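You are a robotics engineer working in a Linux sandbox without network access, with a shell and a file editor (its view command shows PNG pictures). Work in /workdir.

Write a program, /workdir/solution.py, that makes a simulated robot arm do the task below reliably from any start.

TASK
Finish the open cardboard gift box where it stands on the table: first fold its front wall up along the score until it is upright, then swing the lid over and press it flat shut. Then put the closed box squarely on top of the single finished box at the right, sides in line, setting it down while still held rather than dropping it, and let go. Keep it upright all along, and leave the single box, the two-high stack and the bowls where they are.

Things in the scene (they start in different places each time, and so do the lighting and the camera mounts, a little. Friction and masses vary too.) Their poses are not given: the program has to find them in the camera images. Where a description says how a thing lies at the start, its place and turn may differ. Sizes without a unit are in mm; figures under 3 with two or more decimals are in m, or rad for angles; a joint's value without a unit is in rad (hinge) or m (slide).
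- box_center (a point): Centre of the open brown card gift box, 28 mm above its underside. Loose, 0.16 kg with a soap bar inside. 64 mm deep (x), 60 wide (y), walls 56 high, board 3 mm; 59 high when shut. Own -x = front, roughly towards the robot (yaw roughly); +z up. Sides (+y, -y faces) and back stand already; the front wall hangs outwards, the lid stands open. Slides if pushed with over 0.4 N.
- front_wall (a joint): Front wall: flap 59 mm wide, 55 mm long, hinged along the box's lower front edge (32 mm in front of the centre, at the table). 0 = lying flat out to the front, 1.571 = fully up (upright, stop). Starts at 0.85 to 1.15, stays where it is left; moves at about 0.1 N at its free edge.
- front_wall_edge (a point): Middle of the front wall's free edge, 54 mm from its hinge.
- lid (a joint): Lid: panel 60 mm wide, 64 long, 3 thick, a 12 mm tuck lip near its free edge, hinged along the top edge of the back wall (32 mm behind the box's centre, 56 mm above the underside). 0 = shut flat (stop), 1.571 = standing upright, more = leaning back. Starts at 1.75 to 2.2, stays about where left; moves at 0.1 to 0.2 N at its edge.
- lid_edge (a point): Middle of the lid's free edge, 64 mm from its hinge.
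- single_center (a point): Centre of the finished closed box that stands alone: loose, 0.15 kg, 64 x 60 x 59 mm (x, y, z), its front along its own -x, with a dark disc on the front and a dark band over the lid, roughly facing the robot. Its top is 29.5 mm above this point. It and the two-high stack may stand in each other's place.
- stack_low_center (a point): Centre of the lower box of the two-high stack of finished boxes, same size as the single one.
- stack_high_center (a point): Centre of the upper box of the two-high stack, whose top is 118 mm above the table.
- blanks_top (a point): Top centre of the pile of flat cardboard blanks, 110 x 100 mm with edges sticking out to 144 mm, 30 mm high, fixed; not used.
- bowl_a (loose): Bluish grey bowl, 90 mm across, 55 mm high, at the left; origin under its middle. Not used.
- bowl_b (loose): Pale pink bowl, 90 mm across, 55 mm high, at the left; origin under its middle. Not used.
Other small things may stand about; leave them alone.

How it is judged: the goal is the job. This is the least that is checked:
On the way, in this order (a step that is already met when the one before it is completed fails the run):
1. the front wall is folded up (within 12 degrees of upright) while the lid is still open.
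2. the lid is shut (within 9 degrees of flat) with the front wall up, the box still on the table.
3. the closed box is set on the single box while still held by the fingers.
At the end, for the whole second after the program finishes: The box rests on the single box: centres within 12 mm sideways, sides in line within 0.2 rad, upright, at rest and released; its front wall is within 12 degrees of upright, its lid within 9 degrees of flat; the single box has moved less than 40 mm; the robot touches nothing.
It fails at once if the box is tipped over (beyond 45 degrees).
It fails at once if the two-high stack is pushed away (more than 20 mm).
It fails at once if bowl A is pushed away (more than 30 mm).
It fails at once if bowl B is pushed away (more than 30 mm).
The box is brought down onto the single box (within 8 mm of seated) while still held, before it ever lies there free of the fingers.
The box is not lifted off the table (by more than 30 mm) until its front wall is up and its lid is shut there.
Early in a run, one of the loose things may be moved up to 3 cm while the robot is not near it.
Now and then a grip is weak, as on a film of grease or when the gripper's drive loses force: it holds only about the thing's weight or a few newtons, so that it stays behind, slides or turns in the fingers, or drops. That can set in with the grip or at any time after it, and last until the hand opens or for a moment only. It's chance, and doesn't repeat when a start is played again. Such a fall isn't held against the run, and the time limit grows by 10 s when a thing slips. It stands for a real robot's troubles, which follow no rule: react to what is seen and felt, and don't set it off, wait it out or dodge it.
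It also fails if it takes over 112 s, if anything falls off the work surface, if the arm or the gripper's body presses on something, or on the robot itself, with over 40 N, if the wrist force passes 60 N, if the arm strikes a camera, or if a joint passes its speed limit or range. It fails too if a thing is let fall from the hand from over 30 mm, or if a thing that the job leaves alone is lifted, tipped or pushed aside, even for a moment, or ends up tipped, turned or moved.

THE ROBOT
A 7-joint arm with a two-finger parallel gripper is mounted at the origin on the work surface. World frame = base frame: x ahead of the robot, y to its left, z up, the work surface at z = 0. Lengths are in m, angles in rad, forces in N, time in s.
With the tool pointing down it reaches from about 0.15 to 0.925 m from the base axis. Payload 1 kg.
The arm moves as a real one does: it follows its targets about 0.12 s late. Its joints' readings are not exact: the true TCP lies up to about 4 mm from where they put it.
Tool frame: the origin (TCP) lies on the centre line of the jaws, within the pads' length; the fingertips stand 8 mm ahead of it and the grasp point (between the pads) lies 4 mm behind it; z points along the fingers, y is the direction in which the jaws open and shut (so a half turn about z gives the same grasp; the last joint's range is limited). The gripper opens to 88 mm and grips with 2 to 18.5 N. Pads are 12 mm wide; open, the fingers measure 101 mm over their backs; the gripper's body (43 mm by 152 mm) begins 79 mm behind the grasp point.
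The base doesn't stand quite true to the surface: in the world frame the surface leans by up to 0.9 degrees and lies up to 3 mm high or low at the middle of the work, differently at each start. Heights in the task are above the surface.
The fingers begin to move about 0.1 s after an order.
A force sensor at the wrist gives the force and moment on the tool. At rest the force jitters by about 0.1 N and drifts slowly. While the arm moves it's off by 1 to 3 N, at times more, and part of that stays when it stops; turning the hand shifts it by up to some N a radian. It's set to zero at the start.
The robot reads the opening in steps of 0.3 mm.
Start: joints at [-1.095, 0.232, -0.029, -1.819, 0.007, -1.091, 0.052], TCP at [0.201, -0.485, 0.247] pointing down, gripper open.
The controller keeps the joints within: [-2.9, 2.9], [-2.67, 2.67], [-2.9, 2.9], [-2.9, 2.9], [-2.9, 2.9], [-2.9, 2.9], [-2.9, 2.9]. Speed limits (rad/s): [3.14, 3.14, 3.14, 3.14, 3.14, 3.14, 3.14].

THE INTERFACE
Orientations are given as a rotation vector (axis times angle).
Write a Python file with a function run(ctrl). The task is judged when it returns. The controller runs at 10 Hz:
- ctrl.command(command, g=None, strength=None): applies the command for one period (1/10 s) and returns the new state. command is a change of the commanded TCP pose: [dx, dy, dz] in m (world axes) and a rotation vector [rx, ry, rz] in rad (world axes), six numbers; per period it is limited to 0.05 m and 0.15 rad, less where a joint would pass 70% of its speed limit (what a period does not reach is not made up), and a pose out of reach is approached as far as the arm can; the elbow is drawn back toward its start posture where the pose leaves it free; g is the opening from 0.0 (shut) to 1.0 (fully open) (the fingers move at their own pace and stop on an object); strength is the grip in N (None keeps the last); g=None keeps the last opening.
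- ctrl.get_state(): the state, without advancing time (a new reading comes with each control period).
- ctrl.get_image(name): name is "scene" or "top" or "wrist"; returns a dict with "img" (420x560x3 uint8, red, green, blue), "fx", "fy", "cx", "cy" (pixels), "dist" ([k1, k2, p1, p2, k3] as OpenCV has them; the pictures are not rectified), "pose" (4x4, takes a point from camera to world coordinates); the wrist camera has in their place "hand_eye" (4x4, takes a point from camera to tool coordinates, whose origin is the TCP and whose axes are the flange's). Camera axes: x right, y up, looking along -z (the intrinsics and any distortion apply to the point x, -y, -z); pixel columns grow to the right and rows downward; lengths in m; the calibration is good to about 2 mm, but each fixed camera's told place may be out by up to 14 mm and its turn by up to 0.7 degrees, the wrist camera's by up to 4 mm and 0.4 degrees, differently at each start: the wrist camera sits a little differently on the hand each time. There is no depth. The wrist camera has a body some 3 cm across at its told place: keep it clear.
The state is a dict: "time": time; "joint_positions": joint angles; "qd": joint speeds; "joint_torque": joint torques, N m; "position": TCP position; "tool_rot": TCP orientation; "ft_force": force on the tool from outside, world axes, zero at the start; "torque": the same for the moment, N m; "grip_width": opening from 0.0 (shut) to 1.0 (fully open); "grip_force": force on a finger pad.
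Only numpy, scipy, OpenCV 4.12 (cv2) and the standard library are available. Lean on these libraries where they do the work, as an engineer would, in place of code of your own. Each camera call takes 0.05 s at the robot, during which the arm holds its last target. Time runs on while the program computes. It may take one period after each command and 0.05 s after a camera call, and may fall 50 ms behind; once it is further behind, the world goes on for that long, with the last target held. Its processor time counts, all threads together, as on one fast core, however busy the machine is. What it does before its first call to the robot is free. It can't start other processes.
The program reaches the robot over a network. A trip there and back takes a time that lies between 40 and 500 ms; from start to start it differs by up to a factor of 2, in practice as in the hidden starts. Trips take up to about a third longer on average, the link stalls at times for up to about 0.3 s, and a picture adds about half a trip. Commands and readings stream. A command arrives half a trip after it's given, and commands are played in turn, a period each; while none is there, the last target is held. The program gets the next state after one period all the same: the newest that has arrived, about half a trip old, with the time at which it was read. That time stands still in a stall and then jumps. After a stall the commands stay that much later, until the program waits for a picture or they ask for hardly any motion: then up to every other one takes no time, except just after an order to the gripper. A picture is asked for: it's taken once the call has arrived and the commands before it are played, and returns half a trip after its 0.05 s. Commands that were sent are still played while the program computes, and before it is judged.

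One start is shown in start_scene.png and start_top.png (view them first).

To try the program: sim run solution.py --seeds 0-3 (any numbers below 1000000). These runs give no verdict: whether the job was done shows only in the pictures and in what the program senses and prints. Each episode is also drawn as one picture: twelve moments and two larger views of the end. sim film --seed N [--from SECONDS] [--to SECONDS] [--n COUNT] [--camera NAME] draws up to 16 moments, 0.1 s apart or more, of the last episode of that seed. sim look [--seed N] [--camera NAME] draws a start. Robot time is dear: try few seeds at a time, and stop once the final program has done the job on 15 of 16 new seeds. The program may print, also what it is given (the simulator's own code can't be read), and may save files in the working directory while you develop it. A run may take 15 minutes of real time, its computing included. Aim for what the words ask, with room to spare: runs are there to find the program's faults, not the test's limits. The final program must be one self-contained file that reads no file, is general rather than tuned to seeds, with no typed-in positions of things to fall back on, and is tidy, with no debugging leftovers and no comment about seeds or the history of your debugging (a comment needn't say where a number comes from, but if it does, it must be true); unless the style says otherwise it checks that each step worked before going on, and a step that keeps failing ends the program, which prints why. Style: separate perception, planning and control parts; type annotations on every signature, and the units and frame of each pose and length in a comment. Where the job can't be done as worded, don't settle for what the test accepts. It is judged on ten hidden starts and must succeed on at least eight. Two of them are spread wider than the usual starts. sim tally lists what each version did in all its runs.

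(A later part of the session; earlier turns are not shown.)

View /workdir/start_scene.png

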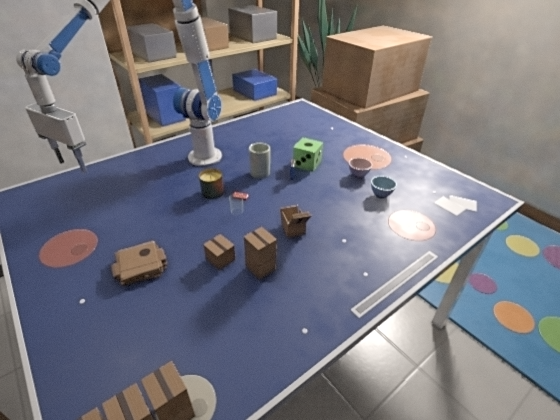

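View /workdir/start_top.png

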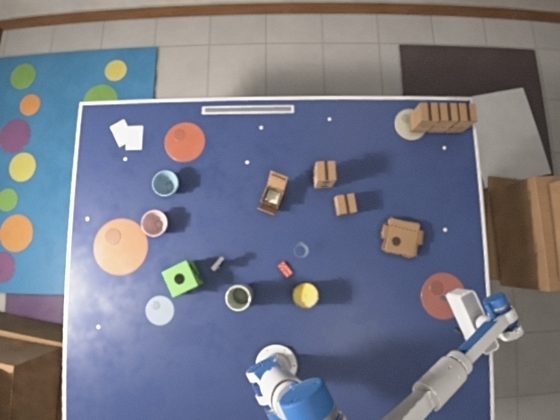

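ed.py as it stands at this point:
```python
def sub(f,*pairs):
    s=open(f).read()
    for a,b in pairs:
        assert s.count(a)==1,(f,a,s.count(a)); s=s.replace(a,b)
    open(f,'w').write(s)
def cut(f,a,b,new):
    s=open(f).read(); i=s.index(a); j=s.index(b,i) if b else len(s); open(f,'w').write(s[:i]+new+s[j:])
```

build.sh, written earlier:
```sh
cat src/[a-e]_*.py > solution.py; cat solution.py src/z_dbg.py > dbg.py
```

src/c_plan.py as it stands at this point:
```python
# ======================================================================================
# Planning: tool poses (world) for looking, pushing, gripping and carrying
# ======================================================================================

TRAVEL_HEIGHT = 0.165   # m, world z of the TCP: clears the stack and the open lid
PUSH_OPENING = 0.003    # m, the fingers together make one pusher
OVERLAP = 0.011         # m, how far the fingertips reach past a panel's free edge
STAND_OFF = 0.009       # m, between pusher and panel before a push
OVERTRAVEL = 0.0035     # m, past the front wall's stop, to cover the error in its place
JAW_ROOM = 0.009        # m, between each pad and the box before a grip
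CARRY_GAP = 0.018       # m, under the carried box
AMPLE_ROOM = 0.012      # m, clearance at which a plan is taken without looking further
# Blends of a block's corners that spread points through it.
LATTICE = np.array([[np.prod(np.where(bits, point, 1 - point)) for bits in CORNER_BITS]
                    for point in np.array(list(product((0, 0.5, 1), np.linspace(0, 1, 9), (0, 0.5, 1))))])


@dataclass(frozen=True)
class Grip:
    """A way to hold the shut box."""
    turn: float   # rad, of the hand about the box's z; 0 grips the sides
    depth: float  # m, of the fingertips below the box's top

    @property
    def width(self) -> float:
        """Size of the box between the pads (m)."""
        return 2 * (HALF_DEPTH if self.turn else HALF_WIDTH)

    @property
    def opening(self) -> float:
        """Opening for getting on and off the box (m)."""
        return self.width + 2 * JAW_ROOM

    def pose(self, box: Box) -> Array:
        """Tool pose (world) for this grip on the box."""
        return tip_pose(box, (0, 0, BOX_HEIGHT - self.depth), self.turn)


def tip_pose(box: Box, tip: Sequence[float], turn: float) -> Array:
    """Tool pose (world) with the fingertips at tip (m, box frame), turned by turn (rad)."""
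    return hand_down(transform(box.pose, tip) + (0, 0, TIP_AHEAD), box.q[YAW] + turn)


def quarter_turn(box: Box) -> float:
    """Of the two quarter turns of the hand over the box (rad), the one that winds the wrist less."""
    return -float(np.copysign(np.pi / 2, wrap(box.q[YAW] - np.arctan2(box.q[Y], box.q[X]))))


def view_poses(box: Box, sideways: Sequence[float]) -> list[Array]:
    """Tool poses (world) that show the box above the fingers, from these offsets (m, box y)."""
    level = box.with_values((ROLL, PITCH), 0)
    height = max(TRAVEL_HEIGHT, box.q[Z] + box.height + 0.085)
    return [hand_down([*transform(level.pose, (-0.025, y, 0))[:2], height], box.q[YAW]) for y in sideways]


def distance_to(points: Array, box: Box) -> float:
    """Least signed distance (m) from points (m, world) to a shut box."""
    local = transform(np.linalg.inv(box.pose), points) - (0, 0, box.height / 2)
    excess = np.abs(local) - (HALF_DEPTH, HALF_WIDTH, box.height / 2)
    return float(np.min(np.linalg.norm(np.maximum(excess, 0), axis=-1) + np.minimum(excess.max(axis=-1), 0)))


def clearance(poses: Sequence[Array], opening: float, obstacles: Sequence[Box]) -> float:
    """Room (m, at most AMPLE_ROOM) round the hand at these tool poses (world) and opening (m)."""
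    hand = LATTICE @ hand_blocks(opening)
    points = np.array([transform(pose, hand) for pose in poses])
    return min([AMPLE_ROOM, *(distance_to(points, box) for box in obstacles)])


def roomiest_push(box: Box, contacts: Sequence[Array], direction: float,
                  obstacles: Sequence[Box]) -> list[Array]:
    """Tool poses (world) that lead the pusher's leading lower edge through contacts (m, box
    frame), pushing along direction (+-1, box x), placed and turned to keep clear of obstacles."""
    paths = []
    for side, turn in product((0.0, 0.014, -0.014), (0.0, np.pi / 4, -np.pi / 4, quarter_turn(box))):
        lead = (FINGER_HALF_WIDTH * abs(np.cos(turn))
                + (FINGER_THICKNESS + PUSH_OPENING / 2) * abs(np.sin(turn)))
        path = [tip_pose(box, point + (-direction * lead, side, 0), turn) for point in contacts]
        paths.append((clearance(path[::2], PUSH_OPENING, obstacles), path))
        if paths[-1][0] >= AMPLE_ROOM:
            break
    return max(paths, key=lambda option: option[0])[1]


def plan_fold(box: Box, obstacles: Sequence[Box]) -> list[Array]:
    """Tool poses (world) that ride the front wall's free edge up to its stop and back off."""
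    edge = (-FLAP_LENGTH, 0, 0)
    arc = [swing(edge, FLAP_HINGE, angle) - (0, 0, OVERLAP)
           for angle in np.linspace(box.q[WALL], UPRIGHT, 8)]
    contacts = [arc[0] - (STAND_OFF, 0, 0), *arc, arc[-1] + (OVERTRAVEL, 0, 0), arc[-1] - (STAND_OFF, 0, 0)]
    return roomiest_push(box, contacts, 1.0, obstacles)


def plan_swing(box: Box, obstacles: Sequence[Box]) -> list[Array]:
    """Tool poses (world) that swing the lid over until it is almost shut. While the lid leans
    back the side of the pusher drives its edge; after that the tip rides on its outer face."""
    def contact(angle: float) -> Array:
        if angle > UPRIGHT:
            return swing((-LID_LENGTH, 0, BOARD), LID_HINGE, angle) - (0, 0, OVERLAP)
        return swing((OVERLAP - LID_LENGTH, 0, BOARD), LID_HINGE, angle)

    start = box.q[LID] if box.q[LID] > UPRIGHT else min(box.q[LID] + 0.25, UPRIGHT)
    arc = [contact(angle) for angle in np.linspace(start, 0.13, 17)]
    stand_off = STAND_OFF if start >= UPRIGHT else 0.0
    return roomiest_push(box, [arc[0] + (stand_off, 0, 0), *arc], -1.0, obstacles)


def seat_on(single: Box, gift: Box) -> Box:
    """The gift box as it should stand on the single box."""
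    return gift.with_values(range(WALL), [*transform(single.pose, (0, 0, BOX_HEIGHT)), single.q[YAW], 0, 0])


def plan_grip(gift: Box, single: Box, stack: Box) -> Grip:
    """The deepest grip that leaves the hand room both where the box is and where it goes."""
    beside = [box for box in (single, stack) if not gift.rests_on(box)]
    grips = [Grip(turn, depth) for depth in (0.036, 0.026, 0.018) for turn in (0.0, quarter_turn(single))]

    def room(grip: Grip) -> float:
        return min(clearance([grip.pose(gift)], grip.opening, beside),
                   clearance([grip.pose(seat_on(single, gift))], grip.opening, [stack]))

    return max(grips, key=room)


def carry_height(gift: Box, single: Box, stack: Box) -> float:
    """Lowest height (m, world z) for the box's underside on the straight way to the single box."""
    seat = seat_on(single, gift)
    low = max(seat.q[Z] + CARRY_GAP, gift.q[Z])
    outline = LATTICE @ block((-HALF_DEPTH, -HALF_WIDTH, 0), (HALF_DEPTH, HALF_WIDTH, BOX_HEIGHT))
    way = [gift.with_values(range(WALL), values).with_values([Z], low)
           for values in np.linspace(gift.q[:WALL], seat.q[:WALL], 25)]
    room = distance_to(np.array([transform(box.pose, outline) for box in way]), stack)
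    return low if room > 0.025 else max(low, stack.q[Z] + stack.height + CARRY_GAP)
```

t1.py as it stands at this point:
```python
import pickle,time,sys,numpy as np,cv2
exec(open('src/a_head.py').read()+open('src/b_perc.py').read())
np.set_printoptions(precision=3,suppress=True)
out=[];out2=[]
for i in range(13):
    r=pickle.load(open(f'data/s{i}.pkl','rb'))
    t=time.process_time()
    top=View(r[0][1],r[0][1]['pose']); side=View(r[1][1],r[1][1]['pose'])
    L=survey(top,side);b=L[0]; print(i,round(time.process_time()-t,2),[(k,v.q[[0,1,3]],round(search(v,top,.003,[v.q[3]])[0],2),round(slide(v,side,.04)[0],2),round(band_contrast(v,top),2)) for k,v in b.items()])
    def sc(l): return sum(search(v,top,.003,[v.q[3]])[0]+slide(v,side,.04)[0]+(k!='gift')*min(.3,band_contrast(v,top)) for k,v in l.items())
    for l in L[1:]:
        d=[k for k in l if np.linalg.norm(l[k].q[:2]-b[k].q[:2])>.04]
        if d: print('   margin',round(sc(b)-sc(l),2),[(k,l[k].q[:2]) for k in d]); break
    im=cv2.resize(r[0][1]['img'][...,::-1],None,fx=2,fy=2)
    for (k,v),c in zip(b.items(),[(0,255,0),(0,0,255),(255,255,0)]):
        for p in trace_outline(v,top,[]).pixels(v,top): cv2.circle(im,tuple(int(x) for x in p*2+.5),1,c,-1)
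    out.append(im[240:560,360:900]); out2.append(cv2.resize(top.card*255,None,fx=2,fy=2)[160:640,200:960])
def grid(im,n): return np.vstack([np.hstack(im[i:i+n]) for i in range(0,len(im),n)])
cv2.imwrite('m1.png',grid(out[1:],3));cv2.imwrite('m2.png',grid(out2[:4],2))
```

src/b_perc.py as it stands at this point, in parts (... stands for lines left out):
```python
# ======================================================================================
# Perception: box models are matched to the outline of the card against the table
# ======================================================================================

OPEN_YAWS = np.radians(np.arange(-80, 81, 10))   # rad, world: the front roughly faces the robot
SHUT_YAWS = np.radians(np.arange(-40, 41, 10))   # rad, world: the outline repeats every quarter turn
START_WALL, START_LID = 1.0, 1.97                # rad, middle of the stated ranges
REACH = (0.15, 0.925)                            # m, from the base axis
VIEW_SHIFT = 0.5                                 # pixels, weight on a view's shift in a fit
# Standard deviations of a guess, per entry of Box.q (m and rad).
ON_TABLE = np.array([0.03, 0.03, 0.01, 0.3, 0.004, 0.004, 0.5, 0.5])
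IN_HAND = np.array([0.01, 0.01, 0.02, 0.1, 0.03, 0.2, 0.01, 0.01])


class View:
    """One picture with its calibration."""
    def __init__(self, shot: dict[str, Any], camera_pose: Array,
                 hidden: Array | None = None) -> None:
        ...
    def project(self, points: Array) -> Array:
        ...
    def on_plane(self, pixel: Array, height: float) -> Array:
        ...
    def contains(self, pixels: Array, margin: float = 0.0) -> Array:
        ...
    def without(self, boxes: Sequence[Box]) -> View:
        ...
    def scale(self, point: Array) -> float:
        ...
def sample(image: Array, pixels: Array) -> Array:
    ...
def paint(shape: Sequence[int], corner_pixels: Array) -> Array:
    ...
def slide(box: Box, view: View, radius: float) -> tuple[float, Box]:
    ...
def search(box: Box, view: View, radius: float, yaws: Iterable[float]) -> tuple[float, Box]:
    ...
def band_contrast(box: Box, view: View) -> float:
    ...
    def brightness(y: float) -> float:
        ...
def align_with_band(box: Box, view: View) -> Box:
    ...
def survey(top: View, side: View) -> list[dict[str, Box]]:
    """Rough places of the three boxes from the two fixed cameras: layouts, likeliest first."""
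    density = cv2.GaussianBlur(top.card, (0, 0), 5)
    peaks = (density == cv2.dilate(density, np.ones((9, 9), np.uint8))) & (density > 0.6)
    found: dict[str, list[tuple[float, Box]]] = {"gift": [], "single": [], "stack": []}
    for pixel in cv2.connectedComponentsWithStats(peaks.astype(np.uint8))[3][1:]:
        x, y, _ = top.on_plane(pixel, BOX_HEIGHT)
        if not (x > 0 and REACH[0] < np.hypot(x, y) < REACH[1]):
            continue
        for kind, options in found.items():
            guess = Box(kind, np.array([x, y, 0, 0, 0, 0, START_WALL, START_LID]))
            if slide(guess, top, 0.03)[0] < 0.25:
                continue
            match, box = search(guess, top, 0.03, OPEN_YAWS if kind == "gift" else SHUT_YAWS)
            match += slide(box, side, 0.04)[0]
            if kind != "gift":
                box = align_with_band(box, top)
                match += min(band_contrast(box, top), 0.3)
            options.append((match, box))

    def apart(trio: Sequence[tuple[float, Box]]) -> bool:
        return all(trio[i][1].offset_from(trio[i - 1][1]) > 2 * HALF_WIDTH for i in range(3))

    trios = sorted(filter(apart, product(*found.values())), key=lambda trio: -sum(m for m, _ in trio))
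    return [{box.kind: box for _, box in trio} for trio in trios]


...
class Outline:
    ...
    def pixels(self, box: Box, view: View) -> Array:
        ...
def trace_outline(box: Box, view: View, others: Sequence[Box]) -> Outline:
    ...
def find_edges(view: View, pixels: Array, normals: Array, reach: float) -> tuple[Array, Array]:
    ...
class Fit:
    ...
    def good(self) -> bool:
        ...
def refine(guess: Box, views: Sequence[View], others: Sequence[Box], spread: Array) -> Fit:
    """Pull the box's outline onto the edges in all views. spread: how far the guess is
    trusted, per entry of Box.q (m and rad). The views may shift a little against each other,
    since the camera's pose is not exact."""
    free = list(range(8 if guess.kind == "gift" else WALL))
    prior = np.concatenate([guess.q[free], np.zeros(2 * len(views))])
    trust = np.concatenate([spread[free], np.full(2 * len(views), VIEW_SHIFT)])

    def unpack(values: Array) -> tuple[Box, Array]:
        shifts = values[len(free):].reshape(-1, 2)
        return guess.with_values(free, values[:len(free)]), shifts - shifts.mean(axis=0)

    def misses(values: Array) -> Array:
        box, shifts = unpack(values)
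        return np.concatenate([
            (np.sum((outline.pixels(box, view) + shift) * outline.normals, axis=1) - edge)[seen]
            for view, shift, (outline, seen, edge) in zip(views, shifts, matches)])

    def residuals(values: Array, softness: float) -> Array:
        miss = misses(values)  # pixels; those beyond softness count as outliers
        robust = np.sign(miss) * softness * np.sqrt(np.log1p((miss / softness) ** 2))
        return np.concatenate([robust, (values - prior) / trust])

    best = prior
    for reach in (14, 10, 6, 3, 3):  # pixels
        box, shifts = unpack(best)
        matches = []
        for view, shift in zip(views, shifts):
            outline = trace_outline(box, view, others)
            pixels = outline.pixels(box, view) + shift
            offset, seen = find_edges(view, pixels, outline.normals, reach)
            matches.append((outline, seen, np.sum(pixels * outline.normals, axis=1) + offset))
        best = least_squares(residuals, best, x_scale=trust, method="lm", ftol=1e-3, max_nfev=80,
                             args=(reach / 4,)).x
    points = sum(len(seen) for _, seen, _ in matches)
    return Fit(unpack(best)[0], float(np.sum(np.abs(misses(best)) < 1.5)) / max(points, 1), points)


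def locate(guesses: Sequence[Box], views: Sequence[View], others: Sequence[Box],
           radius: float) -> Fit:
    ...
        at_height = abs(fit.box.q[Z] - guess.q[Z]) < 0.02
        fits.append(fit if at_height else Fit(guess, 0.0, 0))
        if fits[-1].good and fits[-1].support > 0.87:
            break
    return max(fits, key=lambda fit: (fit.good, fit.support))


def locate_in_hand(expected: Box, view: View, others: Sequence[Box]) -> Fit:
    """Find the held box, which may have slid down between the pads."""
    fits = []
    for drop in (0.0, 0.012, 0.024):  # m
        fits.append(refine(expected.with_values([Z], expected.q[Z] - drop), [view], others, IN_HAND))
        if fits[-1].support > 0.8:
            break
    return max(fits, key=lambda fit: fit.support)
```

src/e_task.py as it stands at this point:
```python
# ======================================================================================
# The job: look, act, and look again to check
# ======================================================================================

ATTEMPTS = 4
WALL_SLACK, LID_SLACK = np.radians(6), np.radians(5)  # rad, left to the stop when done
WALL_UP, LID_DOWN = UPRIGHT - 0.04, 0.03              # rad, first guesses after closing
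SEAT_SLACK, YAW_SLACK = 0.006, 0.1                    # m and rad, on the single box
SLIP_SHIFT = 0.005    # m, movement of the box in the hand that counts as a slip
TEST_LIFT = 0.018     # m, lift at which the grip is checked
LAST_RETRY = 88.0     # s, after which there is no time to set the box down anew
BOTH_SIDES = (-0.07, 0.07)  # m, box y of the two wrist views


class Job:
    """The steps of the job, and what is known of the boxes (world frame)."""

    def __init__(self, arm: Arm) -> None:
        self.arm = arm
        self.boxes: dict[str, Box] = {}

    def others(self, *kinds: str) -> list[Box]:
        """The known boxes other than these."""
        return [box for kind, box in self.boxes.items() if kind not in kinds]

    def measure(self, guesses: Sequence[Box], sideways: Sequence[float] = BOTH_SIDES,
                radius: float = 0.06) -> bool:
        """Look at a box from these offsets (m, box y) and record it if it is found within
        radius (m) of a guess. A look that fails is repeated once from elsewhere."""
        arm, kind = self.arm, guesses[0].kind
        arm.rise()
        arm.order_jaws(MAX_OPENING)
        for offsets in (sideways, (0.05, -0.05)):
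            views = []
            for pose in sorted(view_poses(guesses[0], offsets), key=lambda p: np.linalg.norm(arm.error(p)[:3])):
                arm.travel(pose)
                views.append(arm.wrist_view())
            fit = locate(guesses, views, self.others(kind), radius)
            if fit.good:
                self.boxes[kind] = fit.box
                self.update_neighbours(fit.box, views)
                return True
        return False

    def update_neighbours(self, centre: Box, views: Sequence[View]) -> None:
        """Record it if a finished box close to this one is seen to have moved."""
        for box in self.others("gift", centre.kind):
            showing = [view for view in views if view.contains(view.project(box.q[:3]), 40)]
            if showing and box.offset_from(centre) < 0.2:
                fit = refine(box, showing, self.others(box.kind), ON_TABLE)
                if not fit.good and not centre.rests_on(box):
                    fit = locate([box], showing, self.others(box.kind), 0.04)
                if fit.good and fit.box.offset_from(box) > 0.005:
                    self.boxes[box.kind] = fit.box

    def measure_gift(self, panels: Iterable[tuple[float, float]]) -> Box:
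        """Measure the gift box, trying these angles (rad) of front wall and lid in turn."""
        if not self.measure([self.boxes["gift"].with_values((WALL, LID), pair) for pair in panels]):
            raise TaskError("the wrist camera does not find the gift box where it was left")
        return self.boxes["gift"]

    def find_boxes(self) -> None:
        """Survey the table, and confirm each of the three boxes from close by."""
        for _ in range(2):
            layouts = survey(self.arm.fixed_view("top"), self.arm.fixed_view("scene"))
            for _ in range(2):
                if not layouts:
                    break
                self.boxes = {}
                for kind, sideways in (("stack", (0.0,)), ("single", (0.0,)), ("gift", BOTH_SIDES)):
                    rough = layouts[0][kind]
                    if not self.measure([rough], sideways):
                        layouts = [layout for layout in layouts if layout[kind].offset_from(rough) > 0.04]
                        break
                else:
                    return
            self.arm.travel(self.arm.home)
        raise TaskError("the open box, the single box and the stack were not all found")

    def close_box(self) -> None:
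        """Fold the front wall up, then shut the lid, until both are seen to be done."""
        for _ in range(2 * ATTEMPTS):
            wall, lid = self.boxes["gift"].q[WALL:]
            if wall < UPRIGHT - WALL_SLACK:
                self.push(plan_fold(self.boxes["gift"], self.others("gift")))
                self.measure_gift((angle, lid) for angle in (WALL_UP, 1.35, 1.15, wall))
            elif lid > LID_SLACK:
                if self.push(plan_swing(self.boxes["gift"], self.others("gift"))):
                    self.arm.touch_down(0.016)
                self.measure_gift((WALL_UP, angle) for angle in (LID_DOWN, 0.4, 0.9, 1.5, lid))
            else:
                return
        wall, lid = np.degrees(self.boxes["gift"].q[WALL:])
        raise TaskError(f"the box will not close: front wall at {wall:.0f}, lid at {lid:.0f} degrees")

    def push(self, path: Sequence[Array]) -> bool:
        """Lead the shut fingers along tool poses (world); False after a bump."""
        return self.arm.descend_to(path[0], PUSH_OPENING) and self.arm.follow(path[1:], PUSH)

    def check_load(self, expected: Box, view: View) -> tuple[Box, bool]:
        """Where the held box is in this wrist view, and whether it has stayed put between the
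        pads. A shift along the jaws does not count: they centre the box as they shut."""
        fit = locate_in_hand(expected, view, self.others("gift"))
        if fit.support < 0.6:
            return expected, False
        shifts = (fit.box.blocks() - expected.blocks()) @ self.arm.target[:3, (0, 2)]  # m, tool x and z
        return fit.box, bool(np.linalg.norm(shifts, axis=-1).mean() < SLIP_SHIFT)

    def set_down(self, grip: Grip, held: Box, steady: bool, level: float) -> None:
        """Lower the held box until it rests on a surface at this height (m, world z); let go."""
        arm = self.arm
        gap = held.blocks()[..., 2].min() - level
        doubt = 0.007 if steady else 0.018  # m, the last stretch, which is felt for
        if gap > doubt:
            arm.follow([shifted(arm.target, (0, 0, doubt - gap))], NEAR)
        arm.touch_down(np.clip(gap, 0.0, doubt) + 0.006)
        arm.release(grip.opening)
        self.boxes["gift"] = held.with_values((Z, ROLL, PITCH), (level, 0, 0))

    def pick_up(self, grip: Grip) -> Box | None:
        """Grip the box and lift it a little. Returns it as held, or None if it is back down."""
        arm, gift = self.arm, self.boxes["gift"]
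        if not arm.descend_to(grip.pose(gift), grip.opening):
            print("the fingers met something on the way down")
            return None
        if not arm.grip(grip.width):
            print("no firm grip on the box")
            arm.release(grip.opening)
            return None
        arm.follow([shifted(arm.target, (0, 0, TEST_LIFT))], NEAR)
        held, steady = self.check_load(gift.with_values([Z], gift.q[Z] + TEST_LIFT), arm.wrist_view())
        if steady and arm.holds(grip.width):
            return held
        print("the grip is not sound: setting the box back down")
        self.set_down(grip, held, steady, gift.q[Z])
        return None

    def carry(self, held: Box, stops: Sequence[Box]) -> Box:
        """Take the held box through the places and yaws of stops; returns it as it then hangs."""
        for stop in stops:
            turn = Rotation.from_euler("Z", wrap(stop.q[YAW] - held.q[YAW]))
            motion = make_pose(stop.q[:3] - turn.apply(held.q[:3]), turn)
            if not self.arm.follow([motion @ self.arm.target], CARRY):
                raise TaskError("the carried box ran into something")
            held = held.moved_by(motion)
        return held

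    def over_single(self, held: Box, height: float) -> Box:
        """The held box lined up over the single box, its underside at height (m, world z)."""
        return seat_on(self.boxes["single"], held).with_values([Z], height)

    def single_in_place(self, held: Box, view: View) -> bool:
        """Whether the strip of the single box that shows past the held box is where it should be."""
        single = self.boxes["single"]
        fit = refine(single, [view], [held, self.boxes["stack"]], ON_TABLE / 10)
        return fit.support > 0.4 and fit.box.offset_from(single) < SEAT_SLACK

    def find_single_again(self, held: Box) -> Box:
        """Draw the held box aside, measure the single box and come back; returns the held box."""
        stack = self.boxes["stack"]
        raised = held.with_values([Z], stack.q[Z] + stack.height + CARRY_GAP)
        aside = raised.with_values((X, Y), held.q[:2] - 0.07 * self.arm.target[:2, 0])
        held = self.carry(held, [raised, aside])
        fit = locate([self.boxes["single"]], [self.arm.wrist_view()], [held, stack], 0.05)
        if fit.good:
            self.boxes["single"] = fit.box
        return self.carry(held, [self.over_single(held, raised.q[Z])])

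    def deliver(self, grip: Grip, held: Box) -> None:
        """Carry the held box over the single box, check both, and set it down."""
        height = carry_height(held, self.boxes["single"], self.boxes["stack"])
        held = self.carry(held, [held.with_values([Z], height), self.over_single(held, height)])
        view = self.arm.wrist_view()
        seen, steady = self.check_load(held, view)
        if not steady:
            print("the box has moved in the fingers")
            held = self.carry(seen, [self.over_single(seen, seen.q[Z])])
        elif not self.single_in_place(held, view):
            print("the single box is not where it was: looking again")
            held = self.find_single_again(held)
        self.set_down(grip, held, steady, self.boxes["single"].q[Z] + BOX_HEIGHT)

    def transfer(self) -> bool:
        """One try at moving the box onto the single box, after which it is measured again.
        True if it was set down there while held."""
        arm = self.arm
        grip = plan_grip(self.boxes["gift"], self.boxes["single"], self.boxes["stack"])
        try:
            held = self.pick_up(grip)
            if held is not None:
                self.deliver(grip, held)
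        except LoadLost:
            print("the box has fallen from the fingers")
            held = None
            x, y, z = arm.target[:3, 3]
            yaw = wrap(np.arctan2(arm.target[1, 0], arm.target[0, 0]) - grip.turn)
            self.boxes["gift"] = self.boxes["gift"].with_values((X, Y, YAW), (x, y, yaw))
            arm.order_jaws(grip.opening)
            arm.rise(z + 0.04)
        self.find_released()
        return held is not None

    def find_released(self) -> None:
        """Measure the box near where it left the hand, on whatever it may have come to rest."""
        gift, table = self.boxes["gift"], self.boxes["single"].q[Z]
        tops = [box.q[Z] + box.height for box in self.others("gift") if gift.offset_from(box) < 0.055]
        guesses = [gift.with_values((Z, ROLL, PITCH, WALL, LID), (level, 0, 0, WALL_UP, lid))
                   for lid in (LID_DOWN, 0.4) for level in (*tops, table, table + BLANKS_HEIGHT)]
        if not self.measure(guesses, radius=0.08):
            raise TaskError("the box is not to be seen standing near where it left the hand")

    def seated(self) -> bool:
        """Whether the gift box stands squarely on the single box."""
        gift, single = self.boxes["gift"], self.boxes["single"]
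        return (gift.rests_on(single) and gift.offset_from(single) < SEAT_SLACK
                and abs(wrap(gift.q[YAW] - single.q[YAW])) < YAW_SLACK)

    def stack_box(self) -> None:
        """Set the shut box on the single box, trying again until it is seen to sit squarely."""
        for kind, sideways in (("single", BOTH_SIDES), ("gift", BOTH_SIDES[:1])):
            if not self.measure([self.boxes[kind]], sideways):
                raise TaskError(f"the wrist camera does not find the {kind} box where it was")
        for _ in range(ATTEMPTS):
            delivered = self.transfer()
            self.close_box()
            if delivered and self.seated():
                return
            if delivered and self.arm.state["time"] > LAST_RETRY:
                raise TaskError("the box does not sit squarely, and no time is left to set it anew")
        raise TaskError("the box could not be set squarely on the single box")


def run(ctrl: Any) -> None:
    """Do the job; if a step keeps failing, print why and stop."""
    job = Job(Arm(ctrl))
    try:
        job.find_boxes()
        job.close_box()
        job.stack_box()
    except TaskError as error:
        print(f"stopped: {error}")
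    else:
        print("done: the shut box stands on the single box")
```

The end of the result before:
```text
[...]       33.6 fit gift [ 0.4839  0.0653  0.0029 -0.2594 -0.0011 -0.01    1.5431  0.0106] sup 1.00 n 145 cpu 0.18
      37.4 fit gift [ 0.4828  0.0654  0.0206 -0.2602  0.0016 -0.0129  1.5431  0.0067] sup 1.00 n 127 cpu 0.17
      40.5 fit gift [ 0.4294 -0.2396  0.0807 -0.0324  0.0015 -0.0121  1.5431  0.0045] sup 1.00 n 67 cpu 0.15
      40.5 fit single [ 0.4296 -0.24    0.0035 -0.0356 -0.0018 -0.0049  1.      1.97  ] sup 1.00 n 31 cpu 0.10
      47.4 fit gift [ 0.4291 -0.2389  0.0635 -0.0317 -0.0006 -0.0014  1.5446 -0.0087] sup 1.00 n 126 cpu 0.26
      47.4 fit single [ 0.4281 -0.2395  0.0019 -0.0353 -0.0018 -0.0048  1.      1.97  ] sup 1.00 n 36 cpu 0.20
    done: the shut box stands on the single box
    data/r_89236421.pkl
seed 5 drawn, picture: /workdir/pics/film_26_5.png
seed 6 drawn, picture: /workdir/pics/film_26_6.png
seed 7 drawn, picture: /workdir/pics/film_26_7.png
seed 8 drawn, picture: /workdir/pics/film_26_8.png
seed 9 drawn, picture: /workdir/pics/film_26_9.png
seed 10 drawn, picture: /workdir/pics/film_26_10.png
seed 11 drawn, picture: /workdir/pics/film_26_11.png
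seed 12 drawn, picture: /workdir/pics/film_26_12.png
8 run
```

```bash
cd /workdir; rm -f L.txt; for s in $(seq 100 129); do sim look --seed $s --camera top >> L.txt; done; python3 -c "
import cv2,numpy as np
im=[cv2.imread(l.split()[-1])[110:320,110:450].copy() for l in open('L.txt')]
for i,x in enumerate(im): cv2.putText(x,str(100+i),(5,200),0,.6,(0,255,255),2)
cv2.imwrite('m1.png',cv2.resize(np.vstack([np.hstack(im[i:i+5]) for i in range(0,30,5)]),None,fx=1.2,fy=1.2))"
```

View /workdir/m1.png

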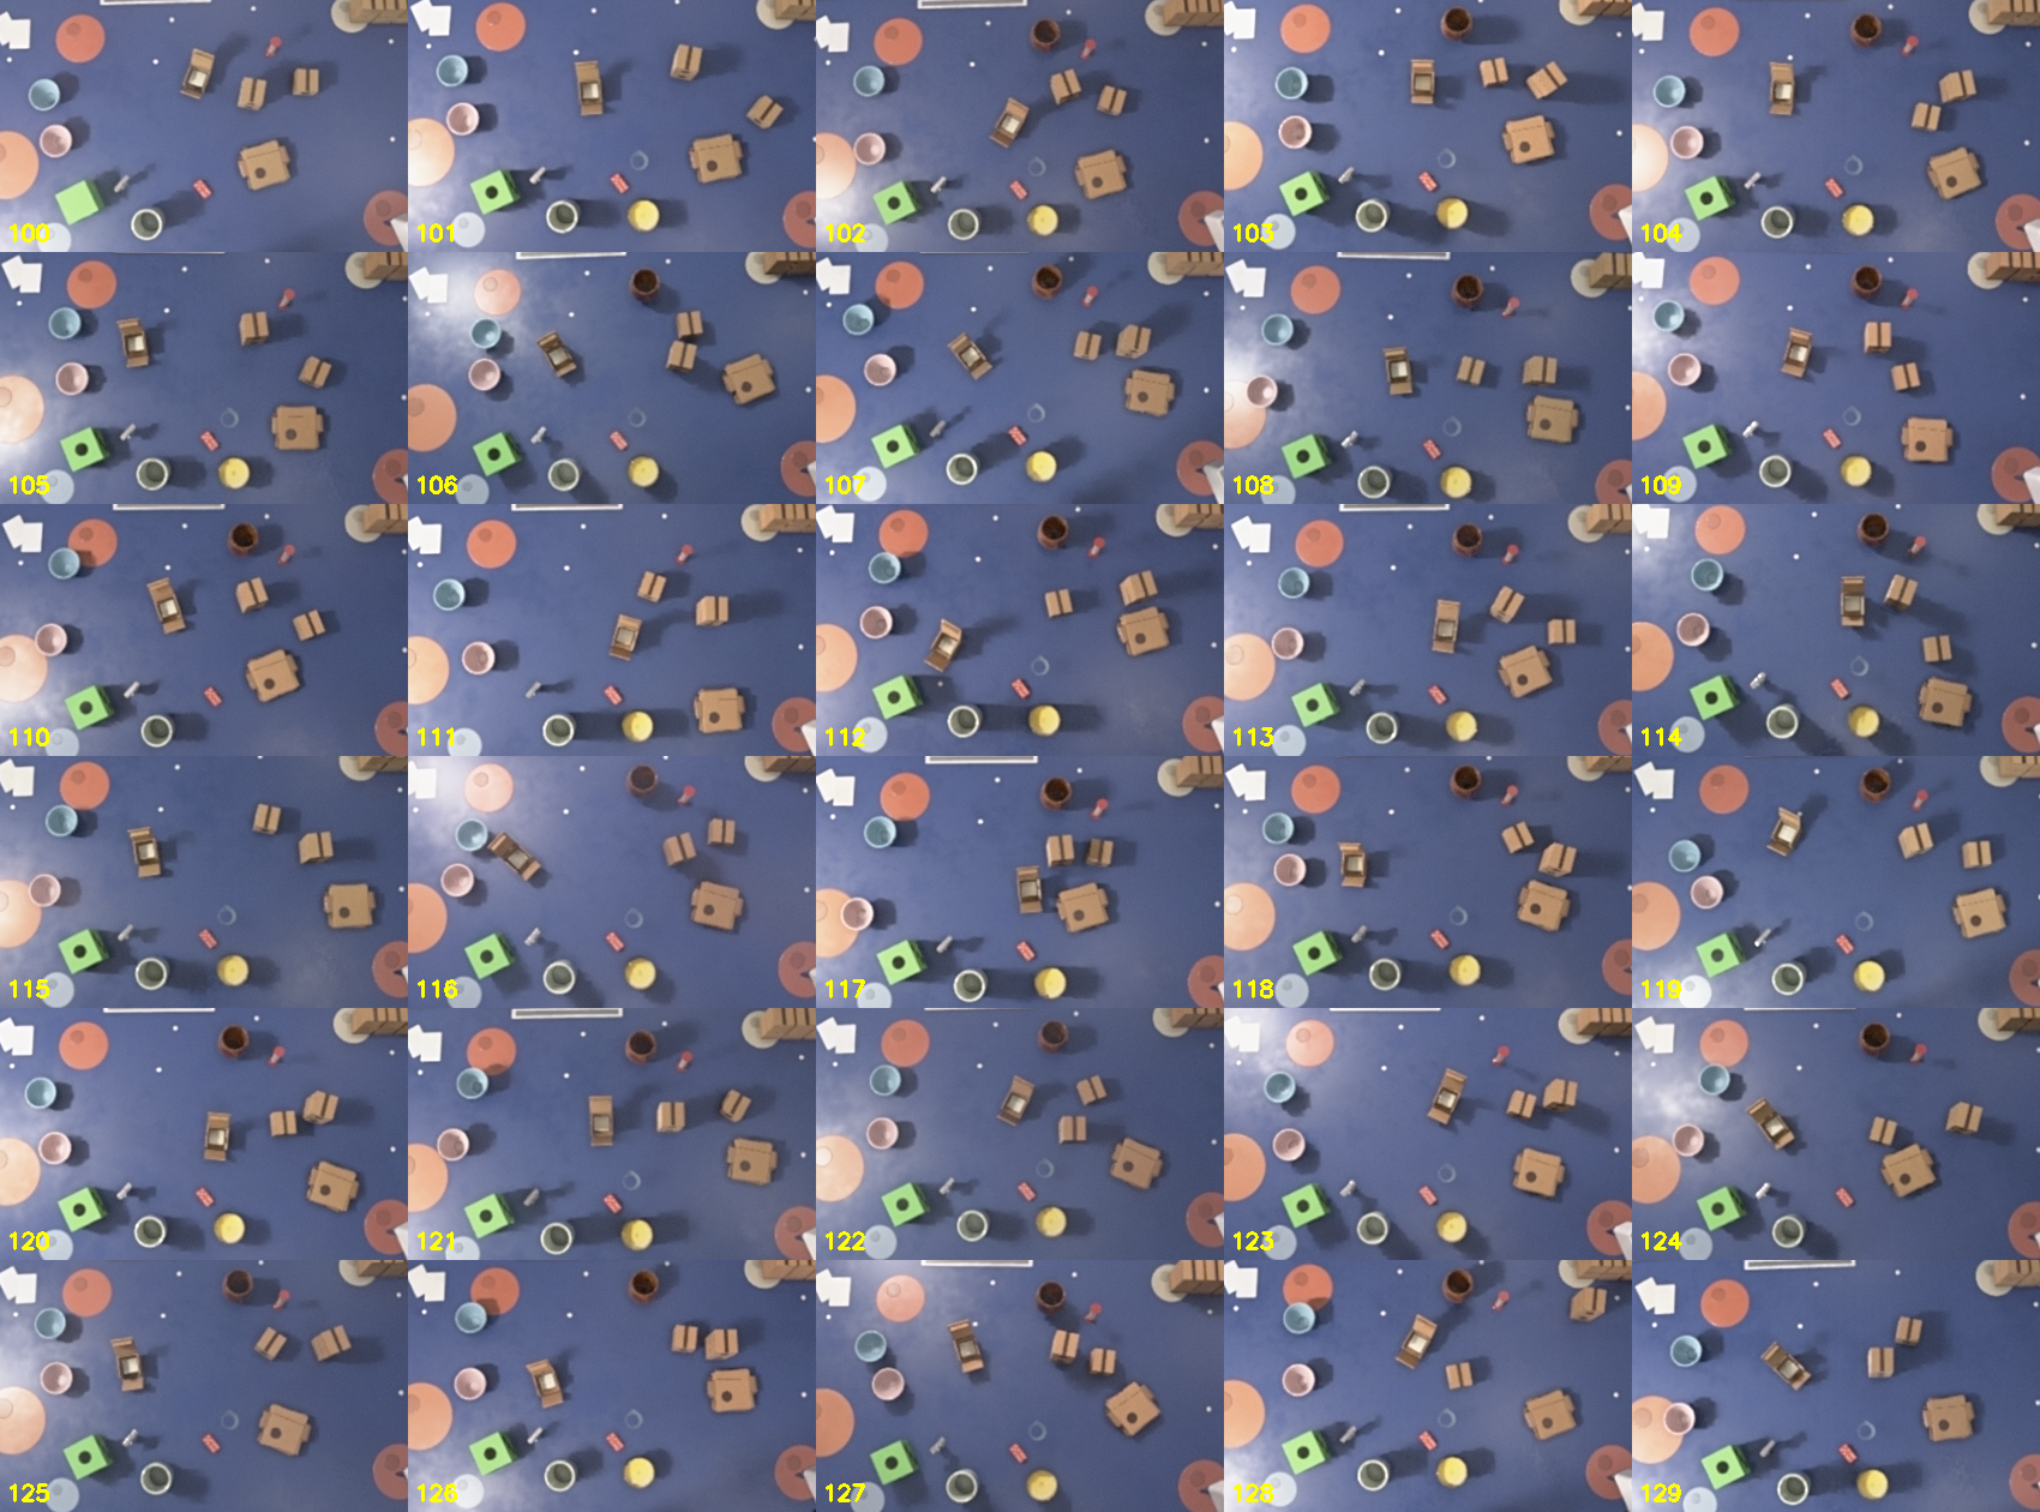

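```bash
cd /workdir; cat > t5.py <<'E'
import pickle
exec(open('solution.py').read())
r=pickle.load(open('data/s5.pkl','rb'))
top=View(r[0][1],r[0][1]['pose']); side=View(r[1][1],r[1][1]['pose'])
im=cv2.resize(r[1][1]['img'][...,::-1],None,fx=5,fy=5,interpolation=cv2.INTER_CUBIC)
for x,y in ((.385,-.095),(.77,-.12),(.72,-.24),(.33,.15),(.22,.10),(.22,-.11)):
    for z in np.arange(0,.161,.02):
        p=side.project(np.array([x,y,z]))*5+2; cv2.circle(im,tuple(p.astype(int)),3,(0,255,255) if round(z*100)%10 else (0,0,255),-1)
cv2.imwrite('m1.png',im[550:1650,850:1850])
E
python3 t5.py
```

View /workdir/m1.png

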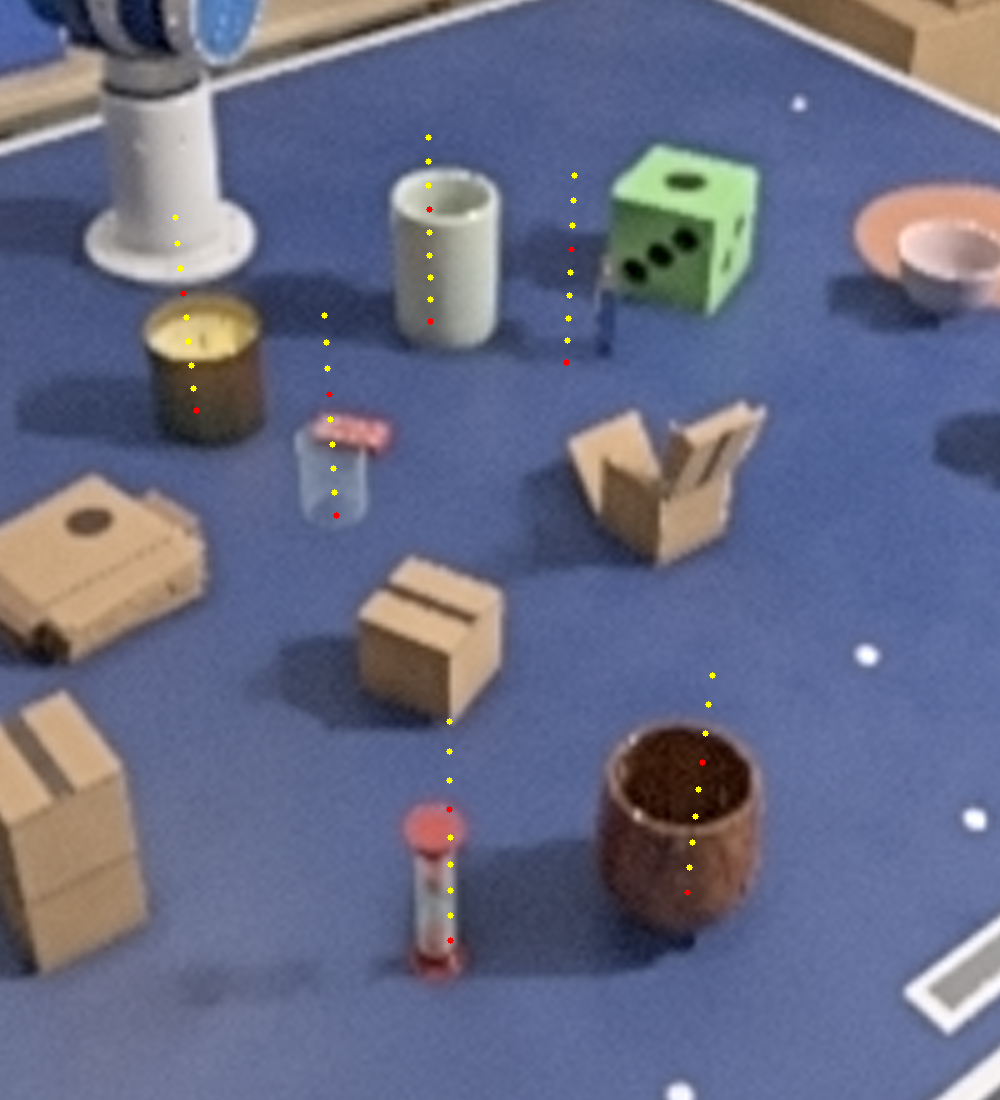

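```bash
cd /workdir; python3 - <<'E'
from ed import *
f='src/c_plan.py'
cut(f,'def carry_height',None,'''def carry_height(gift: Box, single: Box, stack: Box) -> float:
    """Height (m, world z) for the box's underside on the straight way to the single box: over
    any small things that stand about, and over the stack if it is in the way."""
    if gift.rests_on(single):
        return max(gift.q[Z], single.q[Z] + BOX_HEIGHT + HOVER)
    outline = LATTICE @ block((-HALF_DEPTH, -HALF_WIDTH, 0), (HALF_DEPTH, HALF_WIDTH, BOX_HEIGHT))
    way = [gift.with_values(range(WALL), values)
           for values in np.linspace(gift.q[:WALL], seat_on(single, gift).q[:WALL], 40)]
    room = distance_to(np.array([transform(box.pose, outline) for box in way]), stack)
    return max(gift.q[Z], stack.q[Z] + (CARRY_HEIGHT if room > 0.025 else stack.height + STACK_GAP))


''')
sub(f,("CARRY_GAP = 0.018       # m, under the carried box\n","""CARRY_HEIGHT = 0.115    # m, of the carried box above the table
STACK_GAP = 0.036       # m, under the box over the stack: room for it to slide in the fingers
HOVER = 0.022           # m, under the box over the single box, for the last check
VIEW_REACH = 0.80       # m, from the base axis: the farthest the TCP goes to look
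"""),
('''    return [hand_down([*transform(level.pose, (-0.025, y, 0))[:2], height], box.q[YAW]) for y in sideways]''',
'''    places = [transform(level.pose, (-0.025, y, 0))[:2] for y in sideways]
    return [hand_down([*(place * min(1.0, VIEW_REACH / np.linalg.norm(place))), height], box.q[YAW])
            for place in places]'''))
f='src/b_perc.py'
sub(f,("REACH = (0.15, 0.925)                            # m, from the base axis","SEARCH_RANGE = (0.15, 0.98)                      # m, from the base axis"),
("REACH[0] < np.hypot(x, y) < REACH[1]","SEARCH_RANGE[0] < np.hypot(x, y) < SEARCH_RANGE[1]"),
('''    points = sum(len(seen) for _, seen, _ in matches)
    return Fit(unpack(best)[0], float''','''    box, shifts = unpack(best)
    if np.abs(shifts).max() > MAX_VIEW_SHIFT:
        return Fit(box, 0.0, 0)
    points = sum(len(seen) for _, seen, _ in matches)
    return Fit(box, float'''),
("VIEW_SHIFT = 0.5                                 # pixels, weight on a view's shift in a fit\n",
 "VIEW_SHIFT = 0.5                                 # pixels, scale of a view's shift in a fit\nMAX_VIEW_SHIFT = 5.0                             # pixels; more, and the box moved between views\n"))
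cut(f,'def locate_in_hand',None,'''def locate_in_hand(expected: Box, view: View, others: Sequence[Box]) -> Fit:
    """Find the held box, which may have slid down or turned between the pads."""
    fits = []
    for tilt, drop in product((0.0, 0.3, -0.3), (0.0, 0.013, 0.026)):  # rad and m
        guess = expected.with_values((Z, PITCH), expected.q[[Z, PITCH]] + (-drop, tilt))
        fits.append(refine(guess, [view], others, IN_HAND))
        if fits[-1].support > 0.8:
            break
    return max(fits, key=lambda fit: fit.support)


''')
f='src/e_task.py'
sub(f,("stack.height + CARRY_GAP","stack.height + STACK_GAP"),
('''        if gap > doubt:
            arm.follow([shifted(arm.target, (0, 0, doubt - gap))], NEAR)
''','''        self.lower(held, gap - doubt)
'''),
('''    def set_down(''','''    def lower(self, held: Box, distance: float) -> Box:
        """Lower the held box by a distance (m), or until it bumps; returns it as it then hangs."""
        start = self.arm.target
        if distance > 0.001:
            self.arm.follow([shifted(start, (0, 0, -distance))], NEAR)
        return held.moved_by(self.arm.target @ np.linalg.inv(start))

    def set_down('''),
('''        view = self.arm.wrist_view()
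        seen,''','''        held = self.lower(held, height - self.boxes["single"].q[Z] - BOX_HEIGHT - HOVER)
        view = self.arm.wrist_view()
        seen,'''))
E
sh build.sh
cat > src/y_inj.py <<'E'

_MODES=__MODES__
_deliver=Job.deliver; _pick=Job.pick_up; _cmd=_C.command; _cinit=_C.__init__
_I={'mode':None,'n':None,'first':True,'left':0,'g':0}
def _ci(s,c):
    _cinit(s,c); 
_C.__init__=_ci
def _command(s,cmd,g=None,strength=None):
    m=_I['mode']
    if m=='behind' and _I['first'] and g==0.0:
        _I['first']=False; _I['fake']=True; g=0.0612/0.088
    elif g is not None: _I['fake']=False
    if _I['n'] is not None:
        _I['n']-=1
        if _I['n']==0: g=_I['g']; print('  INJECT',m)
        if _I['n']==-_I['left']: g=0.0; _I['n']=None
    st=_cmd(s,cmd,g,strength)
    if _I.get('fake') and st['grip_width']<0.72: st=dict(st,grip_force=18.0)
    return st
_C.command=_command
def _pk_up(self,grip):
    if _I['mode'] is None:
        key=int(_REC['shots'][0][0]['img'].sum())%10**8
        _I['mode']=_MODES[key]
    return _pick(self,grip)
def _dl(self,grip,held):
    m=_I['mode']
    if _I['first']:
        _I['first']=False
        if m=='single':
            b=self.boxes['single']; self.boxes['single']=b.with_values([X,Y],b.q[:2]+(0.022,0.015))
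        elif isinstance(m,tuple): _I.update(n=m[0],left=m[1],g=(grip.width+m[2])/0.088)
    return _deliver(self,grip,held)
Job.deliver=_dl; Job.pick_up=_pk_up
E
inj(){ cat dbg.py > inj.py; sed "s/__MODES__/$1/" src/y_inj.py >> inj.py; }
# keys: seed5 83000019, seed6 83512250, seed8 81603110, seed9 87640385
inj "{83000019:'behind',83512250:'single',81603110:(22,3,.004),87640385:(20,1,.0003)}"
sim run inj.py --seeds 5,6,8,9 > log.txt; cut -c1-130 log.txt | awk '!($2=="fit" && $1<32)'
```

```text
seed 5: ran (53.22 s, 1.89 s of it while the program computed)
  peaks (forces smoothed over 0.04 s; joint_speed as a share of its limit): {'wrist_N': 15.9, 'joint_speed': 0.47}
  printed:
      33.1 fit gift [ 0.5092  0.0939 -0.0005 -0.0247  0.0159 -0.0013  1.5478 -0.0017] sup 1.00 n 165 cpu 0.17
    the grip is not sound: setting the box back down
      38.4 fit gift [ 0.5088  0.0942 -0.0008 -0.0243  0.0084 -0.0017  1.5443  0.0106] sup 1.00 n 292 cpu 0.38
      42.0 fit gift [ 0.5086  0.0928  0.0166 -0.0263  0.0154 -0.0008  1.5443  0.0055] sup 1.00 n 136 cpu 0.15
      45.2 fit gift [ 0.5578 -0.125   0.0771  0.3919  0.0141 -0.0002  1.5443  0.0017] sup 1.00 n 77 cpu 0.12
      45.2 fit single [ 0.5572 -0.1245 -0.0042  0.388   0.0063 -0.0046  1.      1.97  ] sup 1.00 n 32 cpu 0.08
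      51.3 fit gift [ 0.5579 -0.1253  0.0563  0.3901  0.0012 -0.0008  1.5485 -0.0096] sup 1.00 n 165 cpu 0.25
      51.3 fit single [ 0.5564 -0.1249 -0.0023  0.3899  0.0065 -0.0045  1.      1.97  ] sup 1.00 n 27 cpu 0.19
    done: the shut box stands on the single box
    data/r_83000019.pkl
seed 6: ran (53.53 s, 2.06 s of it while the program computed)
  peaks (forces smoothed over 0.04 s; joint_speed as a share of its limit): {'wrist_N': 15.87, 'joint_speed': 0.22}
  printed:
      32.9 fit gift [ 0.595   0.0639  0.0055  0.2576  0.0094  0.0143  1.7085 -0.0138] sup 1.00 n 125 cpu 0.12
      36.5 fit gift [ 0.5954  0.062   0.0225  0.2652  0.0081  0.0084  1.7085 -0.0077] sup 1.00 n 136 cpu 0.13
      40.6 fit gift [ 0.5148 -0.2258  0.0834 -0.2491  0.0073  0.0113  1.7085 -0.0059] sup 1.00 n 76 cpu 0.14
      40.6 fit single [ 0.5141 -0.2255  0.0029 -0.2488  0.0027  0.0088  1.      1.97  ] sup 0.00 n 31 cpu 0.10
    the single box is not where it was: looking again
      42.5 fit single [ 0.4915 -0.2411  0.0045 -0.2501  0.0025  0.0088  1.      1.97  ] sup 1.00 n 79 cpu 0.11
      51.1 fit gift [ 0.4928 -0.2406  0.0643 -0.257   0.0006  0.0036  1.5681 -0.0025] sup 1.00 n 125 cpu 0.30
      51.1 fit single [ 0.4915 -0.2402  0.0063 -0.249   0.0027  0.0089  1.      1.97  ] sup 1.00 n 36 cpu 0.21
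    done: the shut box stands on the single box
    data/r_83512250.pkl
seed 8: ran (63.15 s, 1.58 s of it while the program computed)
  peaks (forces smoothed over 0.04 s; joint_speed as a share of its limit): {'wrist_N': 15.89, 'joint_speed': 0.33}
  printed:
      32.6 fit single [ 0.4511 -0.4751  0.0005  0.0035 -0.0004  0.0052  1.      1.97  ] sup 1.00 n 176 cpu 0.16
      36.1 fit gift [ 0.5015  0.2542  0.0003  0.1424 -0.0016  0.0075  1.6194  0.0073] sup 1.00 n 125 cpu 0.12
      39.6 fit gift [ 0.5005  0.2547  0.0183  0.1381 -0.0015  0.0041  1.6194  0.0024] sup 1.00 n 126 cpu 0.12
      INJECT (22, 3, 0.004)
    the box has fallen from the fingers
      46.1 fit gift [ 0.4655 -0.0487  0.0012  0.1793 -0.0009  0.0028  1.5809 -0.0016] sup 1.00 n 238 cpu 0.29
      49.8 fit gift [ 0.464  -0.0483  0.0187  0.1785 -0.0024  0.0021  1.5809 -0.0022] sup 1.00 n 126 cpu 0.20
      53.9 fit gift [ 0.4514 -0.475   0.0806  0.0044 -0.0017  0.0054  1.5809 -0.0027] sup 1.00 n 67 cpu 0.14
      53.9 fit single [ 0.4502 -0.4742  0.0004  0.0034 -0.0004  0.0052  1.      1.97  ] sup 1.00 n 30 cpu 0.10
      61.2 fit gift [ 0.4513 -0.4753  0.0606 -0.0037  0.0002  0.0023  1.5673 -0.0082] sup 1.00 n 122 cpu 0.29
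      61.2 fit single [ 0.4489 -0.4748  0.0017  0.0045 -0.0003  0.0053  1.      1.97  ] sup 1.00 n 30 cpu 0.18
    done: the shut box stands on the single box
    data/r_81603110.pkl
seed 9: ran (61.28 s, 1.52 s of it while the program computed)
  peaks (forces smoothed over 0.04 s; joint_speed as a share of its limit): {'wrist_N': 15.97, 'joint_speed': 0.21}
  printed:
      34.8 fit gift [ 0.5354  0.1702  0.0005  0.1967 -0.0039  0.0078  1.5899 -0.0174] sup 1.00 n 125 cpu 0.12
      38.5 fit gift [ 0.5347  0.1682  0.0173  0.1992 -0.0002  0.0041  1.5899 -0.0102] sup 1.00 n 134 cpu 0.14
      INJECT (20, 1, 0.0003)
    the box has fallen from the fingers
      44.6 fit gift [ 0.4921 -0.1205  0.0017  0.259  -0.003  -0.0004  1.5608  0.0024] sup 1.00 n 237 cpu 0.26
      48.4 fit gift [ 0.4919 -0.1223  0.0189  0.2618 -0.0011  0.0034  1.5608  0.0008] sup 1.00 n 133 cpu 0.14
      51.8 fit gift [ 0.5082 -0.3981  0.0812 -0.0444 -0.0004  0.0041  1.5608 -0.0009] sup 1.00 n 74 cpu 0.16
      51.8 fit single [ 0.5068 -0.3978  0.001  -0.0428 -0.0026  0.004   1.      1.97  ] sup 1.00 n 30 cpu 0.11
      59.2 fit gift [ 0.5091 -0.3981  0.0621 -0.048  -0.      0.0013  1.5462 -0.0016] sup 1.00 n 169 cpu 0.27
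      59.2 fit single [ 0.5066 -0.398   0.003  -0.0414 -0.0026  0.0041  1.      1.97  ] sup 1.00 n 37 cpu 0.19
    done: the shut box stands on the single box
    data/r_87640385.pkl
seed 5 drawn, picture: /workdir/pics/film_30_5.png
seed 6 drawn, picture: /workdir/pics/film_30_6.png
seed 8 drawn, picture: /workdir/pics/film_30_8.png
seed 9 drawn, picture: /workdir/pics/film_30_9.png
4 run
```

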